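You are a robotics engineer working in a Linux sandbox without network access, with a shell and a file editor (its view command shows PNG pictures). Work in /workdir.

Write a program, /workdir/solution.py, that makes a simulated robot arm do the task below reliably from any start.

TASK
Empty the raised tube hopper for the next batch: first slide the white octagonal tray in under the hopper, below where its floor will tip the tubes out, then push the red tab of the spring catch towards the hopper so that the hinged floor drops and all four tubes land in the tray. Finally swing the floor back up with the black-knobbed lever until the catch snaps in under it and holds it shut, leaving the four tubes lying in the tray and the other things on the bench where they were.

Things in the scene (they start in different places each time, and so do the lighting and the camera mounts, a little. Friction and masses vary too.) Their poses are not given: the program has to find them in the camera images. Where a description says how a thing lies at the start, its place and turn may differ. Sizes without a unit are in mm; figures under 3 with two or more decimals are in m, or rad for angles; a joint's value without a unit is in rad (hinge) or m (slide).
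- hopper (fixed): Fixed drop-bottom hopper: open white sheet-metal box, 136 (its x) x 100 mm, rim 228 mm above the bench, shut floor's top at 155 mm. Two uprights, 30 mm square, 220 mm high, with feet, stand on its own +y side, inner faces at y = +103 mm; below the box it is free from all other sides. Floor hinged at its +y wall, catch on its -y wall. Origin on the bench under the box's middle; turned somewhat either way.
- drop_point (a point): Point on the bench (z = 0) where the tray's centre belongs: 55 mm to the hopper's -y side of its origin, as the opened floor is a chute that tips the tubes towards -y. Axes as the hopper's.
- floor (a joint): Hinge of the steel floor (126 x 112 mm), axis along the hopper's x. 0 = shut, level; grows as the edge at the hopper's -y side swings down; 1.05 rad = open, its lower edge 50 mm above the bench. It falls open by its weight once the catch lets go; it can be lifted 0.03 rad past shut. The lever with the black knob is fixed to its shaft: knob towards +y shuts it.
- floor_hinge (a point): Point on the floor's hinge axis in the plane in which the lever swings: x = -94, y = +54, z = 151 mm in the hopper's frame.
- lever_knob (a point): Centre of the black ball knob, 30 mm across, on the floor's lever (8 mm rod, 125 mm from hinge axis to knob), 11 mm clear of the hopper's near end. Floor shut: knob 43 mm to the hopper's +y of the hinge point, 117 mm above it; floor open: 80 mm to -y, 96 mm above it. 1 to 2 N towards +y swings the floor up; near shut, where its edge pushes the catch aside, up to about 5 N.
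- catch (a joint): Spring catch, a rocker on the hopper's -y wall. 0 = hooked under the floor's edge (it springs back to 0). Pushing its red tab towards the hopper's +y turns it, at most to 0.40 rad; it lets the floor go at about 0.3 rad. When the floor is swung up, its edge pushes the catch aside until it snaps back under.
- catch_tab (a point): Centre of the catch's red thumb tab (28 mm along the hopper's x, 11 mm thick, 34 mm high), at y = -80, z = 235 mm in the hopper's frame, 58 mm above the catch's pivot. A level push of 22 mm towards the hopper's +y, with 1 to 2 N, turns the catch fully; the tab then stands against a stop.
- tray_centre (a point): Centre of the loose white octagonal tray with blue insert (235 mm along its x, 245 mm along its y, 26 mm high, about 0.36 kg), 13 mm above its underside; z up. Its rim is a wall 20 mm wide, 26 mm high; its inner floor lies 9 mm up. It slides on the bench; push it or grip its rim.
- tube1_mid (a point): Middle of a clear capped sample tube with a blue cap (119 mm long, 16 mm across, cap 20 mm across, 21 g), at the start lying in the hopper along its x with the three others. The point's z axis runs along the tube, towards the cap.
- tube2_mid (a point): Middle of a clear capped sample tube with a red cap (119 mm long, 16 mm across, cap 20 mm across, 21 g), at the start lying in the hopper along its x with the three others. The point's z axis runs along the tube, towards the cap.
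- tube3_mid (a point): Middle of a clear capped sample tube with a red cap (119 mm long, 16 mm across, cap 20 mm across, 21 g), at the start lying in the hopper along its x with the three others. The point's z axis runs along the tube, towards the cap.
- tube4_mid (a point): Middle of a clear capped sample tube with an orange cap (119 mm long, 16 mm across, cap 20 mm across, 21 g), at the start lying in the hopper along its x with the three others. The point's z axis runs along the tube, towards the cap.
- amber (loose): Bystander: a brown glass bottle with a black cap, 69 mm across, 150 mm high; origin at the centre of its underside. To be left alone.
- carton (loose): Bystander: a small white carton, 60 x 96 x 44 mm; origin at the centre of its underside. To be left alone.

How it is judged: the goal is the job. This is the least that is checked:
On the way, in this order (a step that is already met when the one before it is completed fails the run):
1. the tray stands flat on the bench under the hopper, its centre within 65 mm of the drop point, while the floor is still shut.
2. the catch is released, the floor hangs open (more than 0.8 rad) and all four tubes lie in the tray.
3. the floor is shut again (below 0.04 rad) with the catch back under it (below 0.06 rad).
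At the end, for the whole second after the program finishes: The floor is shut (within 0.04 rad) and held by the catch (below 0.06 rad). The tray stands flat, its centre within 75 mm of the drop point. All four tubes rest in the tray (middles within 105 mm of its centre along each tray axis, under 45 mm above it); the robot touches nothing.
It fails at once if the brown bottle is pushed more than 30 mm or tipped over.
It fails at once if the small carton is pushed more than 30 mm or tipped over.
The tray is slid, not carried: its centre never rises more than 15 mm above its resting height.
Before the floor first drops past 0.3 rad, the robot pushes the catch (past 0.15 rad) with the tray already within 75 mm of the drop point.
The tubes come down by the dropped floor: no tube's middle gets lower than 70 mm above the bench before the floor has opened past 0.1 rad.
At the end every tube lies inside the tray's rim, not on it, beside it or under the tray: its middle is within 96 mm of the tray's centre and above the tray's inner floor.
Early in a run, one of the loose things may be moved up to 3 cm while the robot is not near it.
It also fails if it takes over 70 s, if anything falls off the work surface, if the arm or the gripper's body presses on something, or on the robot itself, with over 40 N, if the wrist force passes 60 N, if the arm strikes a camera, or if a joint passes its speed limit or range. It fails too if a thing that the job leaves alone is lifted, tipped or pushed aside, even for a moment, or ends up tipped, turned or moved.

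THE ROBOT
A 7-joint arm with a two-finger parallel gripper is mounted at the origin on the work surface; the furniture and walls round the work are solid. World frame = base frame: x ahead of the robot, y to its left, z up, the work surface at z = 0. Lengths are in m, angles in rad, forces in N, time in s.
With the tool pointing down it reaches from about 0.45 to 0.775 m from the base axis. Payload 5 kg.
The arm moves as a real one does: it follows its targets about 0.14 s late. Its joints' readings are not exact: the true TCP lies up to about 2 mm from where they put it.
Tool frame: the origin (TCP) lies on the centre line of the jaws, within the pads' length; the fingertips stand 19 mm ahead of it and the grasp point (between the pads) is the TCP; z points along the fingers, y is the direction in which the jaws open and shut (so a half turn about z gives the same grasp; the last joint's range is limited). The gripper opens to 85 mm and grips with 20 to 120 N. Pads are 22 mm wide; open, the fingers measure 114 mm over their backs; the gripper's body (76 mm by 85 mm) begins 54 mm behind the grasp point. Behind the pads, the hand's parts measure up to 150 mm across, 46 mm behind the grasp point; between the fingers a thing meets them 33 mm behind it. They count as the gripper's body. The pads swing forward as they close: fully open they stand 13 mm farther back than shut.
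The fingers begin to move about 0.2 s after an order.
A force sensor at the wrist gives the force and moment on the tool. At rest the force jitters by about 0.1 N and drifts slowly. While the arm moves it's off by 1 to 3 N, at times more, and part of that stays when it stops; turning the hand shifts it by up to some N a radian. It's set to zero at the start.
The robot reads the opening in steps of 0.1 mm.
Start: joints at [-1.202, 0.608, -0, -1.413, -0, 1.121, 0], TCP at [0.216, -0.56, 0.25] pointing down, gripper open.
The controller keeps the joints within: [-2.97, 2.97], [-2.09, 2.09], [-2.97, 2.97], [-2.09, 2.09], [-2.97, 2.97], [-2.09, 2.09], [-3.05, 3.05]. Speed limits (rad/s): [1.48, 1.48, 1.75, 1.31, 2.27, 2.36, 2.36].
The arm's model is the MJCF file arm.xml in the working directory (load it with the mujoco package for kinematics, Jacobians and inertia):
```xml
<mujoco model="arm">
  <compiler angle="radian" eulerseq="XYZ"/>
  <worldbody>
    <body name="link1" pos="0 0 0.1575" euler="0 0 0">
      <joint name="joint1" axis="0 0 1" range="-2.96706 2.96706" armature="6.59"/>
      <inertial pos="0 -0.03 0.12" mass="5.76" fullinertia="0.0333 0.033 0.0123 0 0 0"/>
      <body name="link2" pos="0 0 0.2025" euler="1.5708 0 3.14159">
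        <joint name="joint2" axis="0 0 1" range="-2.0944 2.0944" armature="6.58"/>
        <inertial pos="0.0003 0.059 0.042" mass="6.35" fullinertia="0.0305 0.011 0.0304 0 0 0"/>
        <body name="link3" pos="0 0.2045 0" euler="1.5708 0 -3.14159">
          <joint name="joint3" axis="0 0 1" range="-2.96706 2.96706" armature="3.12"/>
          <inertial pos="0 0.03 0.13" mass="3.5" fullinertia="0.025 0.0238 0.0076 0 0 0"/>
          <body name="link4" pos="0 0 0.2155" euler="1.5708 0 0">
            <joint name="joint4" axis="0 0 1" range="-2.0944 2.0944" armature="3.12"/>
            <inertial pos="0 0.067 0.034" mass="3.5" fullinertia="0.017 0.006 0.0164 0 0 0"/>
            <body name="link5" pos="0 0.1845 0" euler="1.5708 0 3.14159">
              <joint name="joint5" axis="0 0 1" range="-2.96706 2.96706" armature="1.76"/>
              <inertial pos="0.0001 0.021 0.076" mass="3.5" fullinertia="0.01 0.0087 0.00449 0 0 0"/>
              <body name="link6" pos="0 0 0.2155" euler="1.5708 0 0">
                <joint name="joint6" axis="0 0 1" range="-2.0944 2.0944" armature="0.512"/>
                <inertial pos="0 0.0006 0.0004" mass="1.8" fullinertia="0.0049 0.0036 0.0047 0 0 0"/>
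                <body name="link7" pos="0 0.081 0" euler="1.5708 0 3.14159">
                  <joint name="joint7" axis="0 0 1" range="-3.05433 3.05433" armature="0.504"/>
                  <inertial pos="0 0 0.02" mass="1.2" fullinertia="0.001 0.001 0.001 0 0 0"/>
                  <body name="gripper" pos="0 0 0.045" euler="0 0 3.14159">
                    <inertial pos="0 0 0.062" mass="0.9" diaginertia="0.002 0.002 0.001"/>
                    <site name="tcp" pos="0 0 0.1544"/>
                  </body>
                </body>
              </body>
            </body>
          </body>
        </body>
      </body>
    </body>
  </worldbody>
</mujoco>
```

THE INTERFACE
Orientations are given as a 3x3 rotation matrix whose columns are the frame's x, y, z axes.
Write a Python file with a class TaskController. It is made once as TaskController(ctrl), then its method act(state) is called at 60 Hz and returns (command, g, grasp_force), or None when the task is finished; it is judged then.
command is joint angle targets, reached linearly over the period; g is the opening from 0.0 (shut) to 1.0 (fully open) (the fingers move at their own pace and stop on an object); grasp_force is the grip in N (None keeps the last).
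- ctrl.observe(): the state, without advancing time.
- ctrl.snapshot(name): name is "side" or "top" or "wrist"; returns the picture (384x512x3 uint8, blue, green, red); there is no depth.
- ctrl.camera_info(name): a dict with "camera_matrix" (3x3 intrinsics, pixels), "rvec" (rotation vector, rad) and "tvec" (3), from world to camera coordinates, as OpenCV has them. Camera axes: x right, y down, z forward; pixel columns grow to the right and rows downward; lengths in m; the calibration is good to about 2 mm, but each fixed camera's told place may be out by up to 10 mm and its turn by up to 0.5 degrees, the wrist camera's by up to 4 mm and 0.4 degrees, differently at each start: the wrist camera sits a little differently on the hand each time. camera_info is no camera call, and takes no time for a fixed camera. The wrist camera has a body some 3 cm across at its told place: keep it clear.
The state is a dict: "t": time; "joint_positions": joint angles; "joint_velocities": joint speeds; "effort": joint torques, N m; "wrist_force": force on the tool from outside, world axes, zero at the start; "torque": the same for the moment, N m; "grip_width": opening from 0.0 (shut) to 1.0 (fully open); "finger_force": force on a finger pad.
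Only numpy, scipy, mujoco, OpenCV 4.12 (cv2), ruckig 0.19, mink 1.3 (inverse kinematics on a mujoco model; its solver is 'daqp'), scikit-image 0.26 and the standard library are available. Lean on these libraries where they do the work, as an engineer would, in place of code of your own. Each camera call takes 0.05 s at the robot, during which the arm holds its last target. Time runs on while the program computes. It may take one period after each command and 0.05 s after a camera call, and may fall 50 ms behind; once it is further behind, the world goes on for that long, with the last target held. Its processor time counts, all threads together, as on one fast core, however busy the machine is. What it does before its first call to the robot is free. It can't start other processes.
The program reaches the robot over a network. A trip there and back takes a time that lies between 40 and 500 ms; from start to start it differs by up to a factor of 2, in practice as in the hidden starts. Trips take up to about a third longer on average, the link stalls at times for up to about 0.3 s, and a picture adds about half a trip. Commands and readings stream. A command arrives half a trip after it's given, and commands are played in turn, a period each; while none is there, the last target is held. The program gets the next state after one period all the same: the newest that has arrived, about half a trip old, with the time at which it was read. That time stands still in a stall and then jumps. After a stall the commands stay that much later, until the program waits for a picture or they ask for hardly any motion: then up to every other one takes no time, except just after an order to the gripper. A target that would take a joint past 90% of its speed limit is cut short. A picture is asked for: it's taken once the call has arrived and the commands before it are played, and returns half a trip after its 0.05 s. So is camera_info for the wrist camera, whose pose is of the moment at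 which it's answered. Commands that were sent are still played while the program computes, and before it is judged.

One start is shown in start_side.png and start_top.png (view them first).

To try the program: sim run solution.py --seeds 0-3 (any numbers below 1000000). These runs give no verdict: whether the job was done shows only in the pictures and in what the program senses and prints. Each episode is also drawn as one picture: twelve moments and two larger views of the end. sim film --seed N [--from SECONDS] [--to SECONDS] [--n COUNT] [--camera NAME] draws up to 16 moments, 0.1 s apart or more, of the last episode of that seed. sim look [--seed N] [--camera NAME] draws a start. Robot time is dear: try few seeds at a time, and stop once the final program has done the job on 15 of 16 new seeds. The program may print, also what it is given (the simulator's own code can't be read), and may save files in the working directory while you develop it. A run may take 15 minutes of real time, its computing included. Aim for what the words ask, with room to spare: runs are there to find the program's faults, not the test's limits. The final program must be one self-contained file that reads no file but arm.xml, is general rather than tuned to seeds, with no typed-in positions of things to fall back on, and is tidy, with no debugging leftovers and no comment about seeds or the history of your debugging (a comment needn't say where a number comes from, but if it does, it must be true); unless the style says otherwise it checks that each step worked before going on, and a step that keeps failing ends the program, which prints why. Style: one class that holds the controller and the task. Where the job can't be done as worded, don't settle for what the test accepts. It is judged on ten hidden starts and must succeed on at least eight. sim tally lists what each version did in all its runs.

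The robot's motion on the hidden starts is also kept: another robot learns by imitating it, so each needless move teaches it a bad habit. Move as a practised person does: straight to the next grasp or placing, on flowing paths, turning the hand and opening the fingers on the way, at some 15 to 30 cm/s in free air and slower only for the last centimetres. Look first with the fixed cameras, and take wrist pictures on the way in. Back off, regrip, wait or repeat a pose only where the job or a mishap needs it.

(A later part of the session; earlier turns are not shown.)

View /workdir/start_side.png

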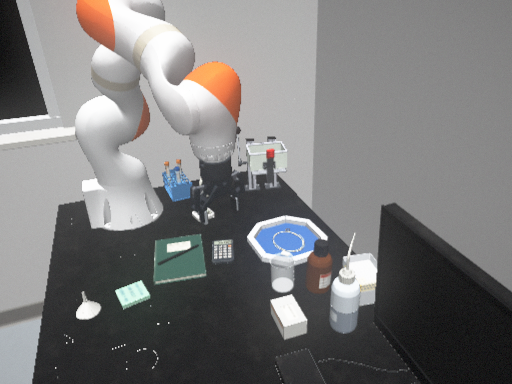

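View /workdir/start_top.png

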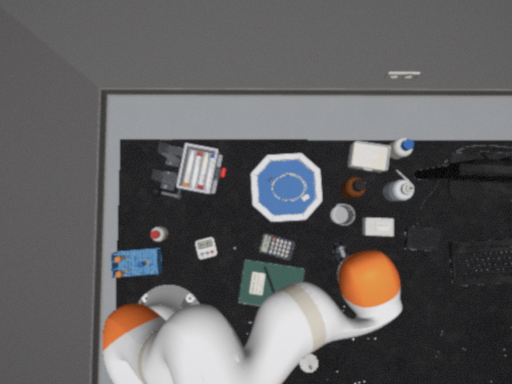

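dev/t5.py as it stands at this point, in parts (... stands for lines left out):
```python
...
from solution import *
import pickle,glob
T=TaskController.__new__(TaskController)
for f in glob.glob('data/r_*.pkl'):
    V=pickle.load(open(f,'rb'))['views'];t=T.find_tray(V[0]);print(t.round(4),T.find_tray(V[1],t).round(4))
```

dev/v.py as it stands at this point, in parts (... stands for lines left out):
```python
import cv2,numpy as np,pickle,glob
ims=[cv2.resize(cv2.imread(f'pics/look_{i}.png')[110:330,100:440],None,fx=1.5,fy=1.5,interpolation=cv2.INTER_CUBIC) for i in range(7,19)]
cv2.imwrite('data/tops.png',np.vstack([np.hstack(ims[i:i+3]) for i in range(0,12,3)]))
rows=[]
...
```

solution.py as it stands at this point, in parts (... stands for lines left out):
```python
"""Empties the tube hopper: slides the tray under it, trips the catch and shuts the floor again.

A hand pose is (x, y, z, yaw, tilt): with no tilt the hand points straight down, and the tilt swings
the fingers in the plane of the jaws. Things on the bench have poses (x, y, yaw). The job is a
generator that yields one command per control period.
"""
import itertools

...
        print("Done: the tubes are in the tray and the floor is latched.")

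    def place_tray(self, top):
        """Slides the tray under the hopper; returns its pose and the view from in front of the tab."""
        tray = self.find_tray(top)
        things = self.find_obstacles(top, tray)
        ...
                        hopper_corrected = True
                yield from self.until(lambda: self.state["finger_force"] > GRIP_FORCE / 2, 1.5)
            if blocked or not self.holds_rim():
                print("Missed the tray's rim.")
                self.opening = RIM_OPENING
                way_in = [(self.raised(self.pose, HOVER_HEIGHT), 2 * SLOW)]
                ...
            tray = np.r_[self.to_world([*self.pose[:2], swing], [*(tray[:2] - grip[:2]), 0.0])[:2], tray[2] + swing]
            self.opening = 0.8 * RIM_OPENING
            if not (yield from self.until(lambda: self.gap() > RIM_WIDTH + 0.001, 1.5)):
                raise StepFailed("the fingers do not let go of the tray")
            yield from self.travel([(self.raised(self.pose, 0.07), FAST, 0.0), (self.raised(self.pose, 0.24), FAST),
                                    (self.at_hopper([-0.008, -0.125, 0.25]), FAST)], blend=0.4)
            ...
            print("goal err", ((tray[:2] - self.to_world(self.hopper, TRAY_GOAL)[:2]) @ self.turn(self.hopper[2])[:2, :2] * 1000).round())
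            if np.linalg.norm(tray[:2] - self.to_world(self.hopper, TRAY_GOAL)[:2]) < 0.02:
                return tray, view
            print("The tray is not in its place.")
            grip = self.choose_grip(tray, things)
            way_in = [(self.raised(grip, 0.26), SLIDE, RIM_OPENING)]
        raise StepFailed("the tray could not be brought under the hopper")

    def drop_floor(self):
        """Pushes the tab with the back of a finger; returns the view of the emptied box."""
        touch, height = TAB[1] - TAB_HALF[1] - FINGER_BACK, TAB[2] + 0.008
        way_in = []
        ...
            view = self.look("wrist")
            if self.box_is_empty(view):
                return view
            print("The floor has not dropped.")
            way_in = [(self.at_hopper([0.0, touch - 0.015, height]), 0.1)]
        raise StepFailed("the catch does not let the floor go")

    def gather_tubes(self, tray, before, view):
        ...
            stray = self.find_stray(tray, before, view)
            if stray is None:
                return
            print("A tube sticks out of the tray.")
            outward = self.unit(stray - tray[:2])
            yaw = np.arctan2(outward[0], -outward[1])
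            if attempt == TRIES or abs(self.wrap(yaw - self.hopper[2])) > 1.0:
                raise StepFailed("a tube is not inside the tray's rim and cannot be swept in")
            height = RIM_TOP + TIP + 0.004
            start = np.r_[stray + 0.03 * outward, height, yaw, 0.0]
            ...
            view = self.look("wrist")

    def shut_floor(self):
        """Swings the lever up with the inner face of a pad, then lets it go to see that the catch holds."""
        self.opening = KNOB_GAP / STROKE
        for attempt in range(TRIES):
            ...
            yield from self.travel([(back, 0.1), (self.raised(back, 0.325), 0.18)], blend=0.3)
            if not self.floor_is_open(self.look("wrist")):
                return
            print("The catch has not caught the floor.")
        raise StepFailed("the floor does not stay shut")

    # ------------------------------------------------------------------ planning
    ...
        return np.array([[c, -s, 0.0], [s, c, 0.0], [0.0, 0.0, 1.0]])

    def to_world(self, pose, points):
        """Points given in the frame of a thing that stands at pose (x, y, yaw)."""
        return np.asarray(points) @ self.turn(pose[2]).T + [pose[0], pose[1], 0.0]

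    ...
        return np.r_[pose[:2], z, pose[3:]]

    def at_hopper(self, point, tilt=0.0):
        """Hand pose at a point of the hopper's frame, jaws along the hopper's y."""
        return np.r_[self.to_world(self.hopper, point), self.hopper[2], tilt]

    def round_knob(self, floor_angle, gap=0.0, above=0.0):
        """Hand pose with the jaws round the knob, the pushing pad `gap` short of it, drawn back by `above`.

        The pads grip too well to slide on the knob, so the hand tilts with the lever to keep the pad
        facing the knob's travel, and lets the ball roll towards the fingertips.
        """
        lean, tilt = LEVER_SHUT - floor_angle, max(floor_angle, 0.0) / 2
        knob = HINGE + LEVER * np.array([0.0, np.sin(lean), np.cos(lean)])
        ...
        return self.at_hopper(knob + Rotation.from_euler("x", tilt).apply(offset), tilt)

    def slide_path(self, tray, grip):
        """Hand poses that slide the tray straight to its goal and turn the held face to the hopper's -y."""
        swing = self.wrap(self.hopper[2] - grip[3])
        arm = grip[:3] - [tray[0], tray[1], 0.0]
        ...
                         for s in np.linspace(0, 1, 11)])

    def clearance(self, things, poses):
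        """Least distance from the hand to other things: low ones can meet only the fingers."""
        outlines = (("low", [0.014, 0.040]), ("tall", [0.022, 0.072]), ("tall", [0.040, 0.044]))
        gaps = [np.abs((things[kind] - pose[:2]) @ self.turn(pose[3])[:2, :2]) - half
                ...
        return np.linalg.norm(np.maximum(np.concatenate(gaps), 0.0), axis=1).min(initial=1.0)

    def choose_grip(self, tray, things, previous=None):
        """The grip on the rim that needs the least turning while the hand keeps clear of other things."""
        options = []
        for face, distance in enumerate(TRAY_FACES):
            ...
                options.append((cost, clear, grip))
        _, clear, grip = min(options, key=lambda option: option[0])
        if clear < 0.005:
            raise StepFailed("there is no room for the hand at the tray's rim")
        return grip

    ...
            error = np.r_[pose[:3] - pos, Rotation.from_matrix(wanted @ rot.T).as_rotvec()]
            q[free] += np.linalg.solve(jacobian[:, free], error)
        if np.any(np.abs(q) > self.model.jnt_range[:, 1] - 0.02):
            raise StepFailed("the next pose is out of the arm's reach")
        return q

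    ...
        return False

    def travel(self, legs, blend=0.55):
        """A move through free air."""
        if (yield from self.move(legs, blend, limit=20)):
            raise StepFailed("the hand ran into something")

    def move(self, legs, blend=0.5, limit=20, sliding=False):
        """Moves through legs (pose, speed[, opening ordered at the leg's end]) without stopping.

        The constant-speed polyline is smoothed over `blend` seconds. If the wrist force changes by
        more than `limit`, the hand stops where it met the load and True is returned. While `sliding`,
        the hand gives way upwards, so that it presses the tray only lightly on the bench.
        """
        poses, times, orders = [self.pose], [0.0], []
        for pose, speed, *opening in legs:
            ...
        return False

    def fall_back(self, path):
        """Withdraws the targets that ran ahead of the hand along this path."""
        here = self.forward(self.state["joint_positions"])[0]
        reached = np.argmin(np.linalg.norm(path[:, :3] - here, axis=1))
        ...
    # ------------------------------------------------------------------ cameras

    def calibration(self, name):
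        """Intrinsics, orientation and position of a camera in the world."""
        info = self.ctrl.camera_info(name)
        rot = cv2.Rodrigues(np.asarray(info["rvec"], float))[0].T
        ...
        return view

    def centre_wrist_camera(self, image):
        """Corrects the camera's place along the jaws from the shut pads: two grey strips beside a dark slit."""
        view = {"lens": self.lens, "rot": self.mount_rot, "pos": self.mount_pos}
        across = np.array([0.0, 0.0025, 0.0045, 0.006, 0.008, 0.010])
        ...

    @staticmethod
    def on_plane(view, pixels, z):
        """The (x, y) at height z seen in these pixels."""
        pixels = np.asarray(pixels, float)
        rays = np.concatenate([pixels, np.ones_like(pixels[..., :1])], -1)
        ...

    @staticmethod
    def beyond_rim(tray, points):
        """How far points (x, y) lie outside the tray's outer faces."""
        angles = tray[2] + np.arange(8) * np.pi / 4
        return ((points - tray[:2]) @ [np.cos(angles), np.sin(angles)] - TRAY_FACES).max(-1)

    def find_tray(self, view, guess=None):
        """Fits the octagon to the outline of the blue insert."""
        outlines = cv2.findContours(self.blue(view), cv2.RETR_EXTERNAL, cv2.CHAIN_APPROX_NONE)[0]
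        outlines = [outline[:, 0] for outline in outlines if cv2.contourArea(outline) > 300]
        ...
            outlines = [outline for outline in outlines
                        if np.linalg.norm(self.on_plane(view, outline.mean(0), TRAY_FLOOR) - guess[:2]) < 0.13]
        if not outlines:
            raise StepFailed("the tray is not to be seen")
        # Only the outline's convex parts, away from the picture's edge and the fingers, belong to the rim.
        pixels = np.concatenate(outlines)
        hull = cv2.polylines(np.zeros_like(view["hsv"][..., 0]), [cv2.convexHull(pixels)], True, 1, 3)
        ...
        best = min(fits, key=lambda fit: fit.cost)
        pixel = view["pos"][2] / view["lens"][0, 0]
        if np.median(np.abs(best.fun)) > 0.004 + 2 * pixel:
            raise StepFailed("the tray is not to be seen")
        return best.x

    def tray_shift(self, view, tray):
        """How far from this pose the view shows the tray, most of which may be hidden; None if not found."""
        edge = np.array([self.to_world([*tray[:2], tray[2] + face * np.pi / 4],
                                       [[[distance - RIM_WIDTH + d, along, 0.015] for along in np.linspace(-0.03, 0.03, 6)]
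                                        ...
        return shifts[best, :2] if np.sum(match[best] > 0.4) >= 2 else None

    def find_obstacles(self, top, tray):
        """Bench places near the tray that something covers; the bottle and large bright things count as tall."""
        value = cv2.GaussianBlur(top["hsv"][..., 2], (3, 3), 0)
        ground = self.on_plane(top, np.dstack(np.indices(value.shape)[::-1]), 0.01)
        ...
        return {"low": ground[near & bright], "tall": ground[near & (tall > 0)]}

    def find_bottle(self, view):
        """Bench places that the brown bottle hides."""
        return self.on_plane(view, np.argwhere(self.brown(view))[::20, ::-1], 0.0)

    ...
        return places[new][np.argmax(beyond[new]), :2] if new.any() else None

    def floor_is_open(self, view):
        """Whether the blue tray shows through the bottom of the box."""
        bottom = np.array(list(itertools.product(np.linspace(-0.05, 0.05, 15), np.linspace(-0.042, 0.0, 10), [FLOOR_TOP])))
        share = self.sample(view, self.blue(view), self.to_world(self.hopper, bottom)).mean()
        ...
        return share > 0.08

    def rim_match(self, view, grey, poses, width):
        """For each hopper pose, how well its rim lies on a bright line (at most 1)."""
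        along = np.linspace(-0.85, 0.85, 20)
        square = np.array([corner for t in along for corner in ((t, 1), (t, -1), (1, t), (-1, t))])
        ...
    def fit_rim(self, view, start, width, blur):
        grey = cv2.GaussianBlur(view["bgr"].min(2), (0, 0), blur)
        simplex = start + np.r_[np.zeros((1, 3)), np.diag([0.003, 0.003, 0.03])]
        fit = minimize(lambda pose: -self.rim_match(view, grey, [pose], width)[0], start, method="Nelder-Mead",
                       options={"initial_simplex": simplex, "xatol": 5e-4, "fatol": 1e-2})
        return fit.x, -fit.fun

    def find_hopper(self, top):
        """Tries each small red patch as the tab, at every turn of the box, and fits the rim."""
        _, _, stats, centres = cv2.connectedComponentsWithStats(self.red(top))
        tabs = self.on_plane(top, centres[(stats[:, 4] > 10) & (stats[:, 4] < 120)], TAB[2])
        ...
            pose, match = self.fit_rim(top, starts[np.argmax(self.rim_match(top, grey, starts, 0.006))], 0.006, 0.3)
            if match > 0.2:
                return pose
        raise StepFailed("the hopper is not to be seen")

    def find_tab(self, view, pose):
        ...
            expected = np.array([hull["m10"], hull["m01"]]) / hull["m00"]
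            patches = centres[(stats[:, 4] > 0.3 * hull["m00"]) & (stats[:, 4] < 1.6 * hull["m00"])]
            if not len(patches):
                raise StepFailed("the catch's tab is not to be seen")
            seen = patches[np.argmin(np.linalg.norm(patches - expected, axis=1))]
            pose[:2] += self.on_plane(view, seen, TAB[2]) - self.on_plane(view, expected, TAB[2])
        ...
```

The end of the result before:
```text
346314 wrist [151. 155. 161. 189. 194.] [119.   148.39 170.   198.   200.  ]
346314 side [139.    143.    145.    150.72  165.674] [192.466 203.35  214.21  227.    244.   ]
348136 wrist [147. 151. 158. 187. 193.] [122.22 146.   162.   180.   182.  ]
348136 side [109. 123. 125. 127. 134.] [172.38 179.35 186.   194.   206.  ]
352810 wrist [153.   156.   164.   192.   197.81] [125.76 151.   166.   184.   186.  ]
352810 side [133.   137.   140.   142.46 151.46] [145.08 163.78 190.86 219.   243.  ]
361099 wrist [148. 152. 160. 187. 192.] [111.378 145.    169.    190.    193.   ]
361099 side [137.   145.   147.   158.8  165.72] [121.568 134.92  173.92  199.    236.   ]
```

```bash
cd /workdir; cat > solution.py <<'E'
"""Empties the tube hopper: slides the tray under it, trips the catch and shuts the floor again.

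A hand pose is (x, y, z, yaw, tilt): with no tilt the hand points straight down, and the tilt swings
the fingers in the plane of the jaws. Things on the bench have poses (x, y, yaw). The job is a
generator that yields one command per control period; a step that cannot be done raises RuntimeError.
"""
import itertools

import cv2
import mink
import mujoco
import numpy as np
from scipy.ndimage import map_coordinates
from scipy.optimize import least_squares, minimize
from scipy.spatial.transform import Rotation

DT = 1 / 60
TRIES = 3
FAST, STEADY, CAREFUL, SLOW = 0.26, 0.17, 0.09, 0.04  # m/s
TURN_RATE = 1.0  # rad/s

# Hand.
STROKE, GRIP_FORCE = 0.085, 22.0
TIP = 0.019  # fingertips ahead of the TCP
FINGER_BACK = 0.014  # back of a shut finger from the centre line

# Tray.
TRAY_FACES = np.array([0.1175, 0.126, 0.1225, 0.126] * 2)  # outer faces from the centre, the first along its x
RIM_WIDTH, RIM_TOP, TRAY_FLOOR = 0.020, 0.026, 0.009
RIM_GAP = 0.046  # opening of the jaws round the rim
GRIP_HEIGHT = TRAY_FLOOR + TIP + 0.004
TRAVEL_HEIGHT, HOVER_HEIGHT = 0.19, 0.09  # fingertips above the bottle; a little above the rim

# Hopper, in its own frame.
BOX_HALF, BOX_TOP, FLOOR_TOP = np.array([0.068, 0.050]), 0.228, 0.155
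TAB, TAB_HALF = np.array([0.0, -0.080, 0.235]), np.array([0.014, 0.0055, 0.017])
TAB_PUSH = 0.020  # between letting the floor go and meeting the stop
HINGE, LEVER, LEVER_SHUT = np.array([-0.094, 0.054, 0.151]), 0.125, np.arctan2(0.043, 0.117)
KNOB_RADIUS, KNOB_GAP = 0.015, 0.060  # the ball, and the opening of the jaws round it
FLOOR_OPEN, FLOOR_LIFTED = 1.05, -0.008  # lifted: just past level, short of its stop
DROP_POINT = np.array([0.0, -0.055, 0.0])
TRAY_GOAL = DROP_POINT - [0.0, 0.022, 0.0]  # a longer run-out, so that fast tubes stay inside the far rim
TAB_VIEW = np.array([-0.008, -0.125, 0.25])  # on the way in to the tab
DROP_VIEW = np.array([-0.02, -0.110, 0.285])  # from here the wrist camera sees into both box and tray
CAPS = {"red": 2, "orange": 1, "blue": 1}


class TaskController:
    def __init__(self, ctrl):
        self.ctrl = ctrl
        self.model = mujoco.MjModel.from_xml_path("arm.xml")
        self.arm = mink.Configuration(self.model)
        self.hand_task = mink.FrameTask("tcp", "site", position_cost=1.0, orientation_cost=1.0)
        self.elbow_task = mink.PostureTask(self.model, cost=0.1 * np.eye(7)[2])
        self.elbow_task.set_target(np.zeros(7))
        self.limits = [mink.ConfigurationLimit(self.model, min_distance_from_limits=0.02)]

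        self.state = ctrl.observe()
        self.q = np.array(self.state["joint_positions"], float)
        pos, rot = self.forward(self.q)
        self.pose = np.r_[pos, np.arctan2(rot[1, 0], rot[0, 0]), 0.0]
        self.opening = STROKE
        self.lens, camera_rot, camera_pos = self.calibration("wrist")
        self.mount_rot, self.mount_pos = rot.T @ camera_rot, rot.T @ (camera_pos - pos)
        self.hopper = None
        self.job = self.run()

    def act(self, state):
        self.state = state
        try:
            return next(self.job, None)
        except RuntimeError as failure:
            print(f"Stopped: {failure}.")
            return None

    # ------------------------------------------------------------------ the job

    def run(self):
        top = self.look("top")
        self.hopper = self.find_hopper(top)
        tray, before = yield from self.place_tray(top)
        after = yield from self.drop_floor()
        after = yield from self.gather_tubes(tray, before, after)
        yield from self.shut_floor()
        unseen = self.unseen_caps(tray, [after, self.look("side")])
        if unseen:
            print(f"The hopper is empty and latched, but these caps cannot be seen in the tray: {', '.join(unseen)}.")
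        else:
            print("Done: all four tubes are in the tray and the floor is latched.")

    def place_tray(self, top):
        """Slides the tray under the hopper; returns its pose and the view from in front of the tab."""
        tray = self.find_tray(top)
        things = self.find_obstacles(top, tray)
        grip = self.choose_grip(tray, things)
        over = self.raised(grip, TRAVEL_HEIGHT)
        over[:2] -= 0.03 * self.unit(over[:2] - self.pose[:2])
        way_in, self.opening = [(over, FAST)], RIM_GAP
        hopper_corrected = False
        for _ in range(TRIES):
            # The tray or the bottle may have been moved since the last picture, so look again from close by.
            yield from self.travel(way_in + [(self.raised(grip, HOVER_HEIGHT), FAST)])
            view = self.look("wrist")
            tray = self.find_tray(view, tray)
            things["tall"] = np.r_[things["tall"], self.find_bottle(view)]
            grip = self.choose_grip(tray, things, grip)

            blocked = yield from self.straddle_rim(grip)
            if not blocked:
                self.opening = 0.0
                yield self.command()
                if not hopper_corrected:
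                    hopper_corrected = self.correct_hopper(tray)
                yield from self.until(lambda: self.state["finger_force"] > GRIP_FORCE / 2, 1.5)
            if blocked or abs(self.gap() - RIM_WIDTH) > 0.004:
                print("Missed the tray's rim.")
                way_in, self.opening = [(self.raised(self.pose, HOVER_HEIGHT), CAREFUL)], RIM_GAP
                continue

            tray = yield from self.slide_tray(tray, grip)
            yield from self.travel([(self.raised(self.pose, 0.07), FAST, 0.0), (self.raised(self.pose, 0.24), FAST),
                                    (self.at_hopper(TAB_VIEW), FAST)], blend=0.4)
            view = self.look("wrist", centre=True)
            self.hopper, hopper_corrected = self.refine_hopper(view), True
            slip = self.tray_shift(view, tray)
            tray = self.find_tray(view, tray) if slip is None else tray + np.r_[slip, 0.0]
            if np.linalg.norm(tray[:2] - self.to_world(self.hopper, TRAY_GOAL)[:2]) < 0.018:
                return tray, view
            print("The tray is not in its place.")
            grip = self.choose_grip(tray, things)
            way_in = [(self.raised(grip, 0.26), STEADY, RIM_GAP)]
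        raise RuntimeError("the tray could not be brought under the hopper")

    def straddle_rim(self, grip):
        """Lowers the open jaws over the rim; returns True if something is in the way."""
        legs = [(self.raised(grip, 0.06), STEADY), (grip, CAREFUL)]
        if abs(self.wrap(grip[3] - self.pose[3])) > 0.3:  # another face than the one below the hand
            legs.insert(0, (self.raised(grip, HOVER_HEIGHT), STEADY))
        return (yield from self.move(legs, blend=0.3, limit=10))

    def correct_hopper(self, tray):
        """The top camera misplaces the hopper as much as it does the tray, whose true pose is known."""
        error = self.tray_shift(self.look("top"), tray)
        if error is not None:
            self.hopper[:2] -= error
        return error is not None

    def slide_tray(self, tray, grip):
        """Slides the held tray to its goal and lets go; returns the pose that it should now have."""
        yield from self.move([(pose, STEADY) for pose in self.slide_path(tray, grip)], blend=0.5, limit=35, sliding=True)
        self.opening = 0.8 * RIM_GAP
        if not (yield from self.until(lambda: self.gap() > RIM_WIDTH + 0.001, 1.5)):
            raise RuntimeError("the fingers do not let go of the tray")
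        swing = self.wrap(self.pose[3] - grip[3])
        centre = self.to_world([*self.pose[:2], swing], [*(tray[:2] - grip[:2]), 0.0])
        return np.r_[centre[:2], tray[2] + swing]

    def drop_floor(self):
        """Pushes the tab with the back of a finger; returns the view of the emptied box."""
        touch, height = TAB[1] - TAB_HALF[1] - FINGER_BACK, TAB[2] + 0.008
        way_in = []
        for attempt in range(TRIES):
            legs = [(self.at_hopper([0.0, touch - 0.004, height]), CAREFUL),
                    (self.at_hopper([0.0, touch + TAB_PUSH + 0.002 * attempt, height]), SLOW)]
            yield from self.move(way_in + legs, blend=0.25, limit=10)
            yield from self.travel([(self.at_hopper([0.0, touch, height + 0.008]), CAREFUL),
                                    (self.at_hopper(DROP_VIEW), STEADY)], blend=0.3)
            view = self.look("wrist")
            if self.box_is_empty(view):
                return view
            print("The floor has not dropped.")
            way_in = [(self.at_hopper([0.0, touch - 0.015, height]), CAREFUL)]
        raise RuntimeError("the catch does not let the floor go")

    def gather_tubes(self, tray, before, view):
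        """Sweeps any tube that has come to rest across the rim into the tray; returns the last view."""
        for attempt in itertools.count():
            stray = self.find_stray(tray, before, view)
            if stray is None:
                return view
            print("A tube sticks out of the tray.")
            outward = self.unit(stray - tray[:2])
            yaw = np.arctan2(outward[0], -outward[1])
            if attempt == TRIES or abs(self.wrap(yaw - self.hopper[2])) > 1.0:  # or too near the box for the hand
                raise RuntimeError("a tube is not inside the tray's rim and cannot be swept in")
            start, end = (np.r_[place, RIM_TOP + TIP + 0.004, yaw, 0.0]
                          for place in (stray + 0.03 * outward, tray[:2] + 0.10 * outward))
            yield from self.move([(self.raised(start, 0.23), STEADY), (self.raised(start, 0.08), STEADY),
                                  (start, CAREFUL), (end, CAREFUL)], blend=0.3, limit=12)
            yield from self.travel([(self.raised(self.pose, 0.27), FAST), (self.at_hopper(DROP_VIEW), STEADY)])
            view = self.look("wrist")

    def shut_floor(self):
        """Swings the lever up with the inner face of a pad, then lets it go to see that the catch holds."""
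        self.opening = KNOB_GAP
        for attempt in range(TRIES):
            legs = [(self.round_knob(FLOOR_OPEN, gap=0.012, above=0.05), STEADY),
                    (self.round_knob(FLOOR_OPEN, gap=0.012), STEADY), (self.round_knob(FLOOR_OPEN), CAREFUL)]
            legs += [(self.round_knob(angle), 0.13) for angle in np.linspace(0.95, 0.2, 8)]
            legs += [(self.round_knob(angle), SLOW) for angle in (0.12, FLOOR_LIFTED - 0.012 * attempt)]
            yield from self.move(legs, blend=0.25, limit=15)
            back = self.pose - np.r_[self.turn(self.hopper[2]) @ [0.0, 0.012, 0.0], 0.0, 0.0]
            yield from self.travel([(back, CAREFUL), (self.raised(back, 0.325), STEADY)], blend=0.3)
            if not self.floor_is_open(self.look("wrist")):
                return
            print("The catch has not caught the floor.")
        raise RuntimeError("the floor does not stay shut")

    # ------------------------------------------------------------------ geometry and planning

    @staticmethod
    def wrap(angle):
        return (angle + np.pi) % (2 * np.pi) - np.pi

    @staticmethod
    def unit(vector):
        return vector / max(np.linalg.norm(vector), 1e-9)

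    @staticmethod
    def turn(yaw):
        c, s = np.cos(yaw), np.sin(yaw)
        return np.array([[c, -s, 0.0], [s, c, 0.0], [0.0, 0.0, 1.0]])

    @staticmethod
    def raised(pose, z):
        return np.r_[pose[:2], z, pose[3:]]

    @staticmethod
    def beyond_rim(tray, points):
        """How far points (x, y) lie outside the tray's outer faces."""
        angles = tray[2] + np.arange(8) * np.pi / 4
        return ((points - tray[:2]) @ [np.cos(angles), np.sin(angles)] - TRAY_FACES).max(-1)

    def to_world(self, pose, points):
        """Points given in the frame of a thing that stands at pose (x, y, yaw)."""
        return np.asarray(points) @ self.turn(pose[2]).T + [pose[0], pose[1], 0.0]

    def at_hopper(self, point, tilt=0.0):
        """Hand pose at a point of the hopper's frame, jaws along the hopper's y."""
        return np.r_[self.to_world(self.hopper, point), self.hopper[2], tilt]

    def round_knob(self, floor_angle, gap=0.0, above=0.0):
        """Hand pose with the jaws round the knob, the pushing pad `gap` short of it, drawn back by `above`.

        The pads grip too well to slide on the knob, so the hand tilts with the lever to keep the pad
        facing the knob's travel, and lets the ball roll towards the fingertips.
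        """
        lean, tilt = LEVER_SHUT - floor_angle, max(floor_angle, 0.0) / 2
        knob = HINGE + LEVER * np.array([0.0, np.sin(lean), np.cos(lean)])
        offset = [0.0, KNOB_GAP / 2 - KNOB_RADIUS - gap, 0.004 - 0.009 * floor_angle ** 2 + above]
        return self.at_hopper(knob + Rotation.from_euler("x", tilt).apply(offset), tilt)

    def slide_path(self, tray, grip):
        """Hand poses that slide the tray straight to its goal and turn the held face to the hopper's -y."""
        swing = self.wrap(self.hopper[2] - grip[3])
        reach = grip[:3] - [tray[0], tray[1], 0.0]
        shift = self.to_world(self.hopper, TRAY_GOAL)[:2] - tray[:2]
        return [np.r_[self.to_world([*(tray[:2] + s * shift), s * swing], reach), grip[3] + s * swing, 0.0]
                for s in np.linspace(0, 1, 11)]

    def clearance(self, things, poses):
        """Least distance from the hand to other things: low ones can meet only the fingers."""
        half_sizes = (("low", [0.014, 0.040]), ("tall", [0.022, 0.072]), ("tall", [0.040, 0.044]))
        gaps = [np.abs((things[kind] - pose[:2]) @ self.turn(pose[3])[:2, :2]) - half
                for kind, half in half_sizes for pose in poses]
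        return np.linalg.norm(np.maximum(np.concatenate(gaps), 0.0), axis=1).min(initial=1.0)

    def choose_grip(self, tray, things, previous=None):
        """The grip on the rim that needs the least turning while the hand keeps clear of other things."""
        options = []
        for face, distance in enumerate(TRAY_FACES):
            yaw = self.wrap(tray[2] + face * np.pi / 4 + np.pi / 2)
            swing = abs(self.wrap(self.hopper[2] - yaw))
            if swing < np.radians(100):
                grip = np.r_[self.to_world([*tray[:2], yaw], [0.0, RIM_WIDTH / 2 - distance, GRIP_HEIGHT]), yaw, 0.0]
                room = self.clearance(things, self.slide_path(tray, grip)[:6])
                cost = swing + 40 * max(0.045 - room, 0.0) + 10 * (room < 0.005)
                if previous is not None:
                    cost += 1.5 * abs(self.wrap(previous[3] - yaw))
                options.append((cost, room, grip))
        _, room, grip = min(options, key=lambda option: option[0])
        if room < 0.005:
            raise RuntimeError("there is no room for the hand at the tray's rim")
        return grip

    # ------------------------------------------------------------------ motion

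    def forward(self, q):
        self.arm.update(np.asarray(q))
        tcp = self.arm.get_transform_frame_to_world("tcp", "site")
        return tcp.translation(), tcp.rotation().as_matrix()

    def aim(self, pose):
        """Sets the joint targets for a hand pose near the last one."""
        rot = Rotation.from_euler("ZX", [pose[3], np.pi + pose[4]]).as_matrix()
        self.hand_task.set_target(mink.SE3.from_rotation_and_translation(mink.SO3.from_matrix(rot), pose[:3]))
        self.arm.update(self.q)
        for _ in range(2):
            velocity = mink.solve_ik(self.arm, [self.hand_task, self.elbow_task], DT, "daqp", 1e-6, limits=self.limits)
            self.arm.integrate_inplace(velocity, DT)
        if np.linalg.norm(self.hand_task.compute_error(self.arm)) > 0.003:
            raise RuntimeError("the next pose is out of the arm's reach")
        self.pose, self.q = pose, self.arm.q

    def command(self):
        return self.q, self.opening / STROKE, GRIP_FORCE

    def gap(self):
        return self.state["grip_width"] * STROKE

    def until(self, condition, timeout):
        """Holds still until the condition is met; returns whether it was."""
        for _ in range(round(timeout / DT)):
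            if condition():
                return True
            yield self.command()
        return False

    def travel(self, legs, blend=0.55):
        """A move through free air."""
        if (yield from self.move(legs, blend, limit=20)):
            raise RuntimeError("the hand ran into something")

    def move(self, legs, blend, limit, sliding=False):
        """Moves through legs (pose, speed[, opening ordered at the leg's end]) without stopping.

        The constant-speed polyline is smoothed over `blend` seconds. If the wrist force grows by more
        than `limit`, the hand stops where it met the load and True is returned. While `sliding`, the
        hand gives way upwards, so that it presses the tray only lightly on the bench.
        """
        poses, times, orders = [self.pose], [0.0], []
        for pose, speed, *opening in legs:
            step = np.r_[pose[:3] - poses[-1][:3], self.wrap(pose[3:] - poses[-1][3:])]
            poses.append(poses[-1] + step)
            times.append(times[-1] + max(np.linalg.norm(step[:3]) / speed, np.linalg.norm(step[3:]) / TURN_RATE, 1e-6))
            orders += [(times[-1], value) for value in opening]
        window = np.hanning(round(blend / DT) + 2)[1:-1]
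        clock = np.arange(2 - len(window), np.ceil(times[-1] / DT) + len(window)) * DT
        path = np.transpose([np.convolve(np.interp(clock, times, axis), window / window.sum(), "valid")
                             for axis in np.transpose(poses)])
        rest = np.array(self.state["wrist_force"])
        for i, pose in enumerate(path):
            force = self.state["wrist_force"]
            if np.linalg.norm(force - rest) > limit and np.linalg.norm(force) > np.linalg.norm(rest):
                yield from self.fall_back(path[:i])
                return True
            if sliding:
                path[i:, 2] += 5e-5 * max(force[2] - 4.0, 0.0) * DT
            while orders and i * DT >= orders[0][0]:
                self.opening = orders.pop(0)[1]
            self.aim(pose)
            yield self.command()
        return False

    def fall_back(self, path):
        """Withdraws the targets that ran ahead of the hand along this path."""
        here = self.forward(self.state["joint_positions"])[0]
        reached = np.argmin(np.linalg.norm(path[:, :3] - here, axis=1))
        for pose in path[reached:][::-1]:
            self.aim(pose)
            yield self.command()

    # ------------------------------------------------------------------ cameras

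    def calibration(self, name):
        """Intrinsics, orientation and position of a camera in the world."""
        info = self.ctrl.camera_info(name)
        rot = cv2.Rodrigues(np.asarray(info["rvec"], float))[0].T
        return np.asarray(info["camera_matrix"]), rot, -rot @ np.ravel(info["tvec"])

    def look(self, name, centre=False):
        """A picture with its camera's pose. With `centre`, the shut fingers first correct the wrist camera's mount."""
        image = self.ctrl.snapshot(name)
        self.state = self.ctrl.observe()
        view = {"bgr": image, "hsv": cv2.cvtColor(image, cv2.COLOR_BGR2HSV), "last_row": image.shape[0] - 2}
        if name == "wrist":
            if centre:
                self.centre_wrist_camera(image)
            pos, rot = self.forward(self.state["joint_positions"])
            view.update(lens=self.lens, rot=rot @ self.mount_rot, pos=pos + rot @ self.mount_pos)
            view["last_row"] = self.project(view, pos + rot @ [0.015, 0.0, TIP])[1]  # the fingers fill the rest
        else:
            view["lens"], view["rot"], view["pos"] = self.calibration(name)
        return view

    def centre_wrist_camera(self, image):
        """Corrects the camera's place along the jaws from the shut pads: two grey strips beside a dark slit."""
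        view = {"lens": self.lens, "rot": self.mount_rot, "pos": self.mount_pos}
        across = np.array([0.0, 0.0025, 0.0045, 0.006, 0.008, 0.010])
        pattern = np.array([-1.0, 1.0, 1.0, 1.0, -1.0, -1.0])
        points = np.array([[0.011, side * y, z] for z in (-0.008, -0.004, 0.0) for side in (-1, 1) for y in across])
        shifts = np.arange(-0.007, 0.007, 0.0001)
        grey = cv2.GaussianBlur(image.mean(2), (0, 0), 1.0)
        match = self.sample(view, grey, points - shifts[:, None, None] * [0, 1, 0]) @ np.tile(pattern, 6)
        if match.max() > 0:
            self.mount_pos[1] += shifts[match > 0.9 * match.max()].mean()

    @staticmethod
    def project(view, points):
        p = (points - view["pos"]) @ view["rot"] @ view["lens"].T
        return p[..., :2] / p[..., 2:]

    @staticmethod
    def on_plane(view, pixels, z):
        """The (x, y) at height z seen in these pixels."""
        pixels = np.asarray(pixels, float)
        rays = np.concatenate([pixels, np.ones_like(pixels[..., :1])], -1)
        rays = rays @ np.linalg.inv(view["lens"]).T @ view["rot"].T
        return (view["pos"] + rays * (z - view["pos"][2]) / rays[..., 2:])[..., :2]

    def sample(self, view, image, points):
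        """Values of a one-channel image of this view at points of the world."""
        pixels = self.project(view, points)
        return map_coordinates(image, [pixels[..., 1], pixels[..., 0]], output=float, order=1, mode="nearest")

    @staticmethod
    def red(view):
        hue, saturation, value = cv2.split(view["hsv"])
        return (((hue < 6) | (hue > 173)) & (saturation > 120) & (value > 50)).astype(np.uint8)

    @staticmethod
    def orange(view):
        return cv2.inRange(view["hsv"], (9, 115, 90), (23, 255, 255)) // 255

    @staticmethod
    def blue(view):
        return cv2.inRange(view["hsv"], (99, 66, 70), (117, 255, 255)) // 255

    @staticmethod
    def brown(view):
        blue, _, red = cv2.split(cv2.blur(view["bgr"], (3, 3)).astype(int))
        mask = (red - blue > 16) & (red > 1.25 * blue) & (red < 190) & (view["hsv"][..., 0] < 20)
        return cv2.morphologyEx(mask.astype(np.uint8), cv2.MORPH_OPEN, np.ones((3, 3)))

    # ------------------------------------------------------------------ finding the tray and its neighbours

    def insert_outline(self, view, guess=None):
        """Pixels round the tray's blue insert: the largest blue patch, or all those near a guessed pose."""
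        outlines = cv2.findContours(self.blue(view), cv2.RETR_EXTERNAL, cv2.CHAIN_APPROX_NONE)[0]
        outlines = sorted((outline[:, 0] for outline in outlines if len(outline) > 8), key=cv2.contourArea)
        if guess is None:
            outlines = outlines[-1:]
        else:
            outlines = [outline for outline in outlines
                        if np.linalg.norm(self.on_plane(view, outline.mean(0), TRAY_FLOOR) - guess[:2]) < 0.14]
        return np.concatenate([np.zeros((0, 2), np.int32), *outlines])

    def find_tray(self, view, guess=None):
        """Fits the octagon to the outline of the blue insert."""
        pixels = self.insert_outline(view, guess)
        if len(pixels):
            # Only the outline's convex parts, away from the picture's edge and the fingers, belong to the rim.
            hull = cv2.polylines(np.zeros(view["bgr"].shape[:2], np.uint8), [cv2.convexHull(pixels)], True, 1, 3)
            inside = np.all((pixels > 1) & (pixels < [hull.shape[1] - 2, view["last_row"]]), axis=1)
            pixels = pixels[inside & (hull[pixels[:, 1], pixels[:, 0]] > 0)]
        if len(pixels) < 60:
            raise RuntimeError("the tray is not to be seen")
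        low, high = (self.on_plane(view, pixels[::1 + len(pixels) // 200], z) for z in (TRAY_FLOOR, RIM_TOP))

        def misfit(pose):
            # The insert ends at the foot of a wall that faces the camera, else behind the wall's top edge.
            return np.maximum(self.beyond_rim(pose, low), self.beyond_rim(pose, high)) + RIM_WIDTH + 0.001

        centre = low.mean(0) if guess is None else guess[:2]
        fits = [least_squares(misfit, [*centre, yaw], loss="cauchy", f_scale=0.003, x_scale=[1, 1, 10], max_nfev=14)
                for yaw in np.arange(6) * np.pi / 6]
        best = min(fits, key=lambda fit: fit.cost)
        pixel_size = view["pos"][2] / view["lens"][0, 0]
        if np.median(np.abs(best.fun)) > 0.004 + 2 * pixel_size:
            raise RuntimeError("the blue patch in view is not shaped like the tray")
        return best.x

    def tray_shift(self, view, tray):
        """How far from this pose the view shows the tray, most of which may be hidden; None if not found."""
        across_edge = np.array([[[d - RIM_WIDTH, along, 0.015] for along in np.linspace(-0.03, 0.03, 6)]
                                for d in (-0.004, 0.002)])
        edges = np.array([self.to_world([*tray[:2], tray[2] + face * np.pi / 4], across_edge + [distance, 0.0, 0.0])
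                          for face, distance in enumerate(TRAY_FACES)])
        steps = np.arange(-0.026, 0.027, 0.002)
        shifts = np.array(list(itertools.product(steps, steps, [0.0])))
        blue = cv2.GaussianBlur(self.blue(view).astype(np.float32), (0, 0), 1.0)
        blue = self.sample(view, blue, edges + shifts[:, None, None, None])
        match = (blue[:, :, 0] - blue[:, :, 1]).mean(2)
        total = match.sum(1)
        if np.sum(match[np.argmax(total)] > 0.3) < 2:
            return None
        return shifts[total > 0.93 * total.max(), :2].mean(0)

    def find_obstacles(self, top, tray):
        """Bench places near the tray that something covers; the bottle and large bright things count as tall."""
        value = cv2.GaussianBlur(top["hsv"][..., 2], (3, 3), 0)
        ground = self.on_plane(top, np.dstack(np.indices(value.shape)[::-1]), 0.01)
        near = np.linalg.norm(ground - tray[:2], axis=2) < 0.29
        near[near] = self.beyond_rim(tray, ground[near]) > 0.015
        near[near] = np.linalg.norm(ground[near] - self.hopper[:2], axis=1) > 0.21
        bright = value > np.median(value[near]) + 45
        tall = cv2.morphologyEx(bright.astype(np.uint8), cv2.MORPH_OPEN, np.ones((5, 5))) | self.brown(top)
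        return {"low": ground[near & bright], "tall": ground[near & (tall > 0)]}

    def find_bottle(self, view):
        """Bench places that the brown bottle hides."""
        mask = cv2.morphologyEx(self.brown(view), cv2.MORPH_OPEN, np.ones((9, 9)))
        return self.on_plane(view, np.argwhere(mask)[::20, ::-1], 0.0)

    # ------------------------------------------------------------------ finding the hopper

    def rim_match(self, view, grey, poses, width):
        """For each hopper pose, how well its rim lies on a bright line (at most 1)."""
        square = np.array([point for t in np.linspace(-0.85, 0.85, 20) for point in ((t, 1), (t, -1), (1, t), (-1, t))])
        rings = np.array([np.c_[square * BOX_HALF + np.trunc(square) * d, np.full(len(square), BOX_TOP - 0.002)]
                          for d in (-width, 0.0, width)])
        values = self.sample(view, grey, np.array([self.to_world(pose, rings) for pose in poses]))
        inner, rim, outer = np.moveaxis(values, 1, 0)
        return (np.tanh((rim - inner) / 40) + np.tanh((rim - outer) / 40)).mean(1) / 2

    def fit_rim(self, view, grey, start, width):
        simplex = start + np.r_[np.zeros((1, 3)), np.diag([0.003, 0.003, 0.03])]
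        fit = minimize(lambda pose: -self.rim_match(view, grey, [pose], width)[0], start, method="Nelder-Mead",
                       options={"initial_simplex": simplex, "xatol": 5e-4, "fatol": 1e-2})
        return fit.x, -fit.fun

    def find_hopper(self, top):
        """Tries each small red patch as the tab, at every turn of the box, and fits the rim."""
        _, _, stats, centres = cv2.connectedComponentsWithStats(self.red(top))
        tabs = self.on_plane(top, centres[(stats[:, 4] > 8) & (stats[:, 4] < 120)], TAB[2])
        starts = [np.r_[tab - (self.turn(yaw) @ TAB)[:2] * 1.025, yaw]
                  for tab in tabs for yaw in np.radians(np.arange(-180, 180, 4))]
        if starts:
            grey = top["bgr"].min(2)
            pose, match = self.fit_rim(top, grey, starts[np.argmax(self.rim_match(top, grey, starts, 0.006))], 0.006)
            if match > 0.2:
                return pose
        raise RuntimeError("the hopper is not to be seen")

    def align_with_tab(self, view, pose):
        """The hopper pose, shifted so that the tab's outline covers the nearest red patch of its size."""
        corners = TAB + TAB_HALF * np.array(list(itertools.product((-1, 1), repeat=3)))
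        _, _, stats, centres = cv2.connectedComponentsWithStats(self.red(view))
        pose = np.array(pose)
        for _ in range(2):
            hull = cv2.moments(cv2.convexHull(self.project(view, self.to_world(pose, corners)).astype(np.float32)))
            expected = np.array([hull["m10"], hull["m01"]]) / hull["m00"]
            patches = centres[(stats[:, 4] > 0.3 * hull["m00"]) & (stats[:, 4] < 1.6 * hull["m00"])]
            if not len(patches):
                raise RuntimeError("the catch's tab is not to be seen")
            seen = patches[np.argmin(np.linalg.norm(patches - expected, axis=1))]
            pose[:2] += self.on_plane(view, seen, TAB[2]) - self.on_plane(view, expected, TAB[2])
        return pose

    def refine_hopper(self, view):
        """The hopper's pose in a close view: along its y from the tab, otherwise from the rim."""
        by_tab = self.align_with_tab(view, self.hopper)
        by_rim, match = self.fit_rim(view, cv2.GaussianBlur(view["bgr"].min(2), (0, 0), 2.0), by_tab, 0.005)
        if match < 0.2 or abs(by_rim[2] - by_tab[2]) > 0.08:
            return by_tab
        push = self.turn(by_rim[2])[:, 1]
        return by_rim + push * (push @ (self.align_with_tab(view, by_rim) - by_rim))

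    # ------------------------------------------------------------------ checking the results

    def share_of(self, view, mask, xs, ys, z):
        """The share of a level rectangle of the hopper's frame that shows in the mask."""
        points = list(itertools.product(np.arange(*xs, 0.002), np.arange(*ys, 0.002), [z]))
        return self.sample(view, mask, self.to_world(self.hopper, points)).mean()

    def box_is_empty(self, view):
        """Whether no cap shows where the tubes lie on the shut floor."""
        caps = self.red(view) | self.orange(view)
        return self.share_of(view, caps, (-0.064, 0.064), (-0.02, 0.046), FLOOR_TOP + 0.012) < 0.02

    def floor_is_open(self, view):
        """Whether the blue tray shows through the bottom of the box."""
        return self.share_of(view, self.blue(view), (-0.05, 0.05), (-0.042, 0.0), FLOOR_TOP) > 0.1

    def find_stray(self, tray, before, after):
        """The outer end of a tube that has appeared beyond the rim, in front of the hopper; None if there is none."""
        x, y = np.meshgrid(np.arange(-0.2, 0.2, 0.002), np.arange(-0.3, TAB[1], 0.002))
        places = self.to_world(self.hopper, np.dstack([x, y, np.full_like(x, RIM_TOP)]))
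        beyond = self.beyond_rim(tray, places[..., :2])
        visible = np.all([self.project(view, places)[..., 1] < view["last_row"] for view in (before, after)], axis=0)
        on_rim = visible & (beyond > -0.016) & (beyond < -0.004)

        def tube_like(view, level):
            white = view["bgr"].min(2)
            white = white > level * np.median(self.sample(view, white, places[on_rim]))
            return self.sample(view, white | self.red(view) | self.orange(view) | self.blue(view), places) > 0.5

        known = cv2.dilate(tube_like(before, 0.77).astype(np.uint8), np.ones((5, 5))) > 0
        new = tube_like(after, 0.83) & ~known & visible & (beyond > 0.004) & (beyond < 0.08)
        new = cv2.morphologyEx(new.astype(np.uint8), cv2.MORPH_OPEN, np.ones((4, 4))) > 0
        return places[new][np.argmax(beyond[new]), :2] if new.any() else None

    def unseen_caps(self, tray, views):
        """Colours of which none of the views shows enough caps over the tray's insert."""
        seen = dict.fromkeys(CAPS, 0)
        for view in views:
            outline = self.insert_outline(view, tray)
            if not len(outline):
                continue
            scale = view["lens"][0, 0] / np.linalg.norm(view["pos"] - [*tray[:2], 0.0])  # pixels a metre
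            hull, insert, saturation = cv2.convexHull(outline), self.blue(view), view["hsv"][..., 1]
            deep_blue = insert & (saturation > np.median(saturation[insert > 0]) + 18)
            for colour, mask in (("red", self.red(view)), ("orange", self.orange(view)), ("blue", deep_blue)):
                _, _, stats, centres = cv2.connectedComponentsWithStats(mask)
                sides = np.sqrt(stats[:, 4]) / scale
                count = sum(cv2.pointPolygonTest(hull, tuple(centre), True) > -0.018 * scale
                            for centre in centres[(sides > 0.007) & (sides < 0.028)])
                seen[colour] = max(seen[colour], count)
        return [colour for colour, count in CAPS.items() if seen[colour] < count]
E
for s in $(seq 56 115); do sim look --seed $s --camera top >/dev/null; done
cat > dev/t6.py <<'E'
import sys;sys.path.insert(0,'.')
from solution import *
import pickle,glob,time
np.set_printoptions(precision=3,suppress=True,linewidth=150)
class C:
    def observe(s): return {'joint_positions':np.array([-1.202, 0.608, -0, -1.413, -0, 1.121, 0])}
    def camera_info(s,n): return pickle.load(open('data/p0_1014.pkl','rb'))[n+'_info']
T=TaskController(C())
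t=time.time()
for i in range(100): T.aim(T.pose+[.002,.002,-.001,.01,.002])
print((time.time()-t)*10,'ms',T.forward(T.q)[0]-T.pose[:3],T.q)
for f in glob.glob('data/r_*.pkl'):
    d=pickle.load(open(f,'rb'));V=d['views'];T.hopper=T.find_hopper(V[0]);t=T.find_tray(V[0]);t2=T.find_tray(V[1],t);print(f,t,t2,T.tray_shift(V[2],t2),len(T.find_bottle(V[1])))
    T.hopper=d['hopper'];dv=[v for v in V if v['name']=='wrist' and abs(v['pose'][2]-.285)<.002]
    if dv:
        tr=T.find_tray(V[3],np.r_[T.to_world(T.hopper,[0,-.06,0])[:2],0]);print('   ',T.tray_shift(V[3],tr),T.box_is_empty(dv[-1]),T.box_is_empty(V[3]),T.find_stray(tr,V[3],dv[0]),T.unseen_caps(tr,[dv[-1],V[-2]]))
v0=V[0];R=[]
for i in range(7,119):
    im=cv2.imread(f'pics/look_{i}.png');v=dict(v0,bgr=im,hsv=cv2.cvtColor(im,cv2.COLOR_BGR2HSV))
    T.hopper=T.find_hopper(v);tr=T.find_tray(v);th=T.find_obstacles(v,tr);g=T.choose_grip(tr,th)
    R.append([*T.hopper,T.rim_match(v,im.min(2),[T.hopper],.006)[0],*tr[:2],T.hopper[2]-g[3],T.clearance(th,T.slide_path(tr,g)[:6])])
R=np.array(R);print(np.percentile(R,[0,5,50,95,100],axis=0));print('tightest',np.argsort(R[:,7])[:4]+4,'yaw',np.argsort(R[:,2])[[0,1,-2,-1]]+4,'swing',np.argsort(R[:,6])[-3:]+4)
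E
python dev/t6.py
```

```text
0.31842470169067383 ms [ 0. -0. -0.] [-0.796  0.703 -0.    -1.56   0.197  1.    -0.711]
data/r_342688.pkl [ 0.458 -0.395  2.863] [ 0.468 -0.407  2.886] [-0.001 -0.008] 0
    [ 0.001 -0.001] True False [ 0.722 -0.234] []
data/r_356535.pkl [ 0.448 -0.208  1.958] [ 0.457 -0.215  0.416] [-0.005  0.004] 0
    [ 0.001 -0.   ] True False [ 0.537 -0.235] ['red']
data/r_361099.pkl [ 0.459 -0.239  2.337] [ 0.477 -0.24   0.764] [ 0.003 -0.01 ] 85
    [0.001 0.001] True False None []
data/r_352810.pkl [ 0.461 -0.381  1.526] [ 0.462 -0.398 -0.031] [-0.     0.014] 0
    [ 0.001 -0.   ] True False [ 0.704 -0.187] ['red', 'orange']
data/r_333958.pkl [ 0.474 -0.394  1.427] [ 0.481 -0.391  2.988] [-0.008 -0.008] 0
    [ 0.001 -0.   ] True False [ 0.428 -0.364] []
data/r_346314.pkl [ 0.515 -0.261  2.99 ] [ 0.518 -0.256 -0.143] [0.011 0.004] 97
    [0.001 0.001] True False None []
data/r_348136.pkl [ 0.457 -0.226  0.945] [ 0.454 -0.232  0.889] [0.    0.004] 0
    [ 0.001 -0.   ] True False None ['red']
Traceback (most recent call last):
  File "/workdir/dev/t6.py", line 20, in <module>
    T.hopper=T.find_hopper(v);tr=T.find_tray(v);th=T.find_obstacles(v,tr);g=T.choose_grip(tr,th)
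                                                                            ~~~~~~~~~~~~~^^^^^^^
  File "/workdir/solution.py", line 283, in choose_grip
    raise RuntimeError("there is no room for the hand at the tray's rim")
RuntimeError: there is no room for the hand at the tray's rim
```

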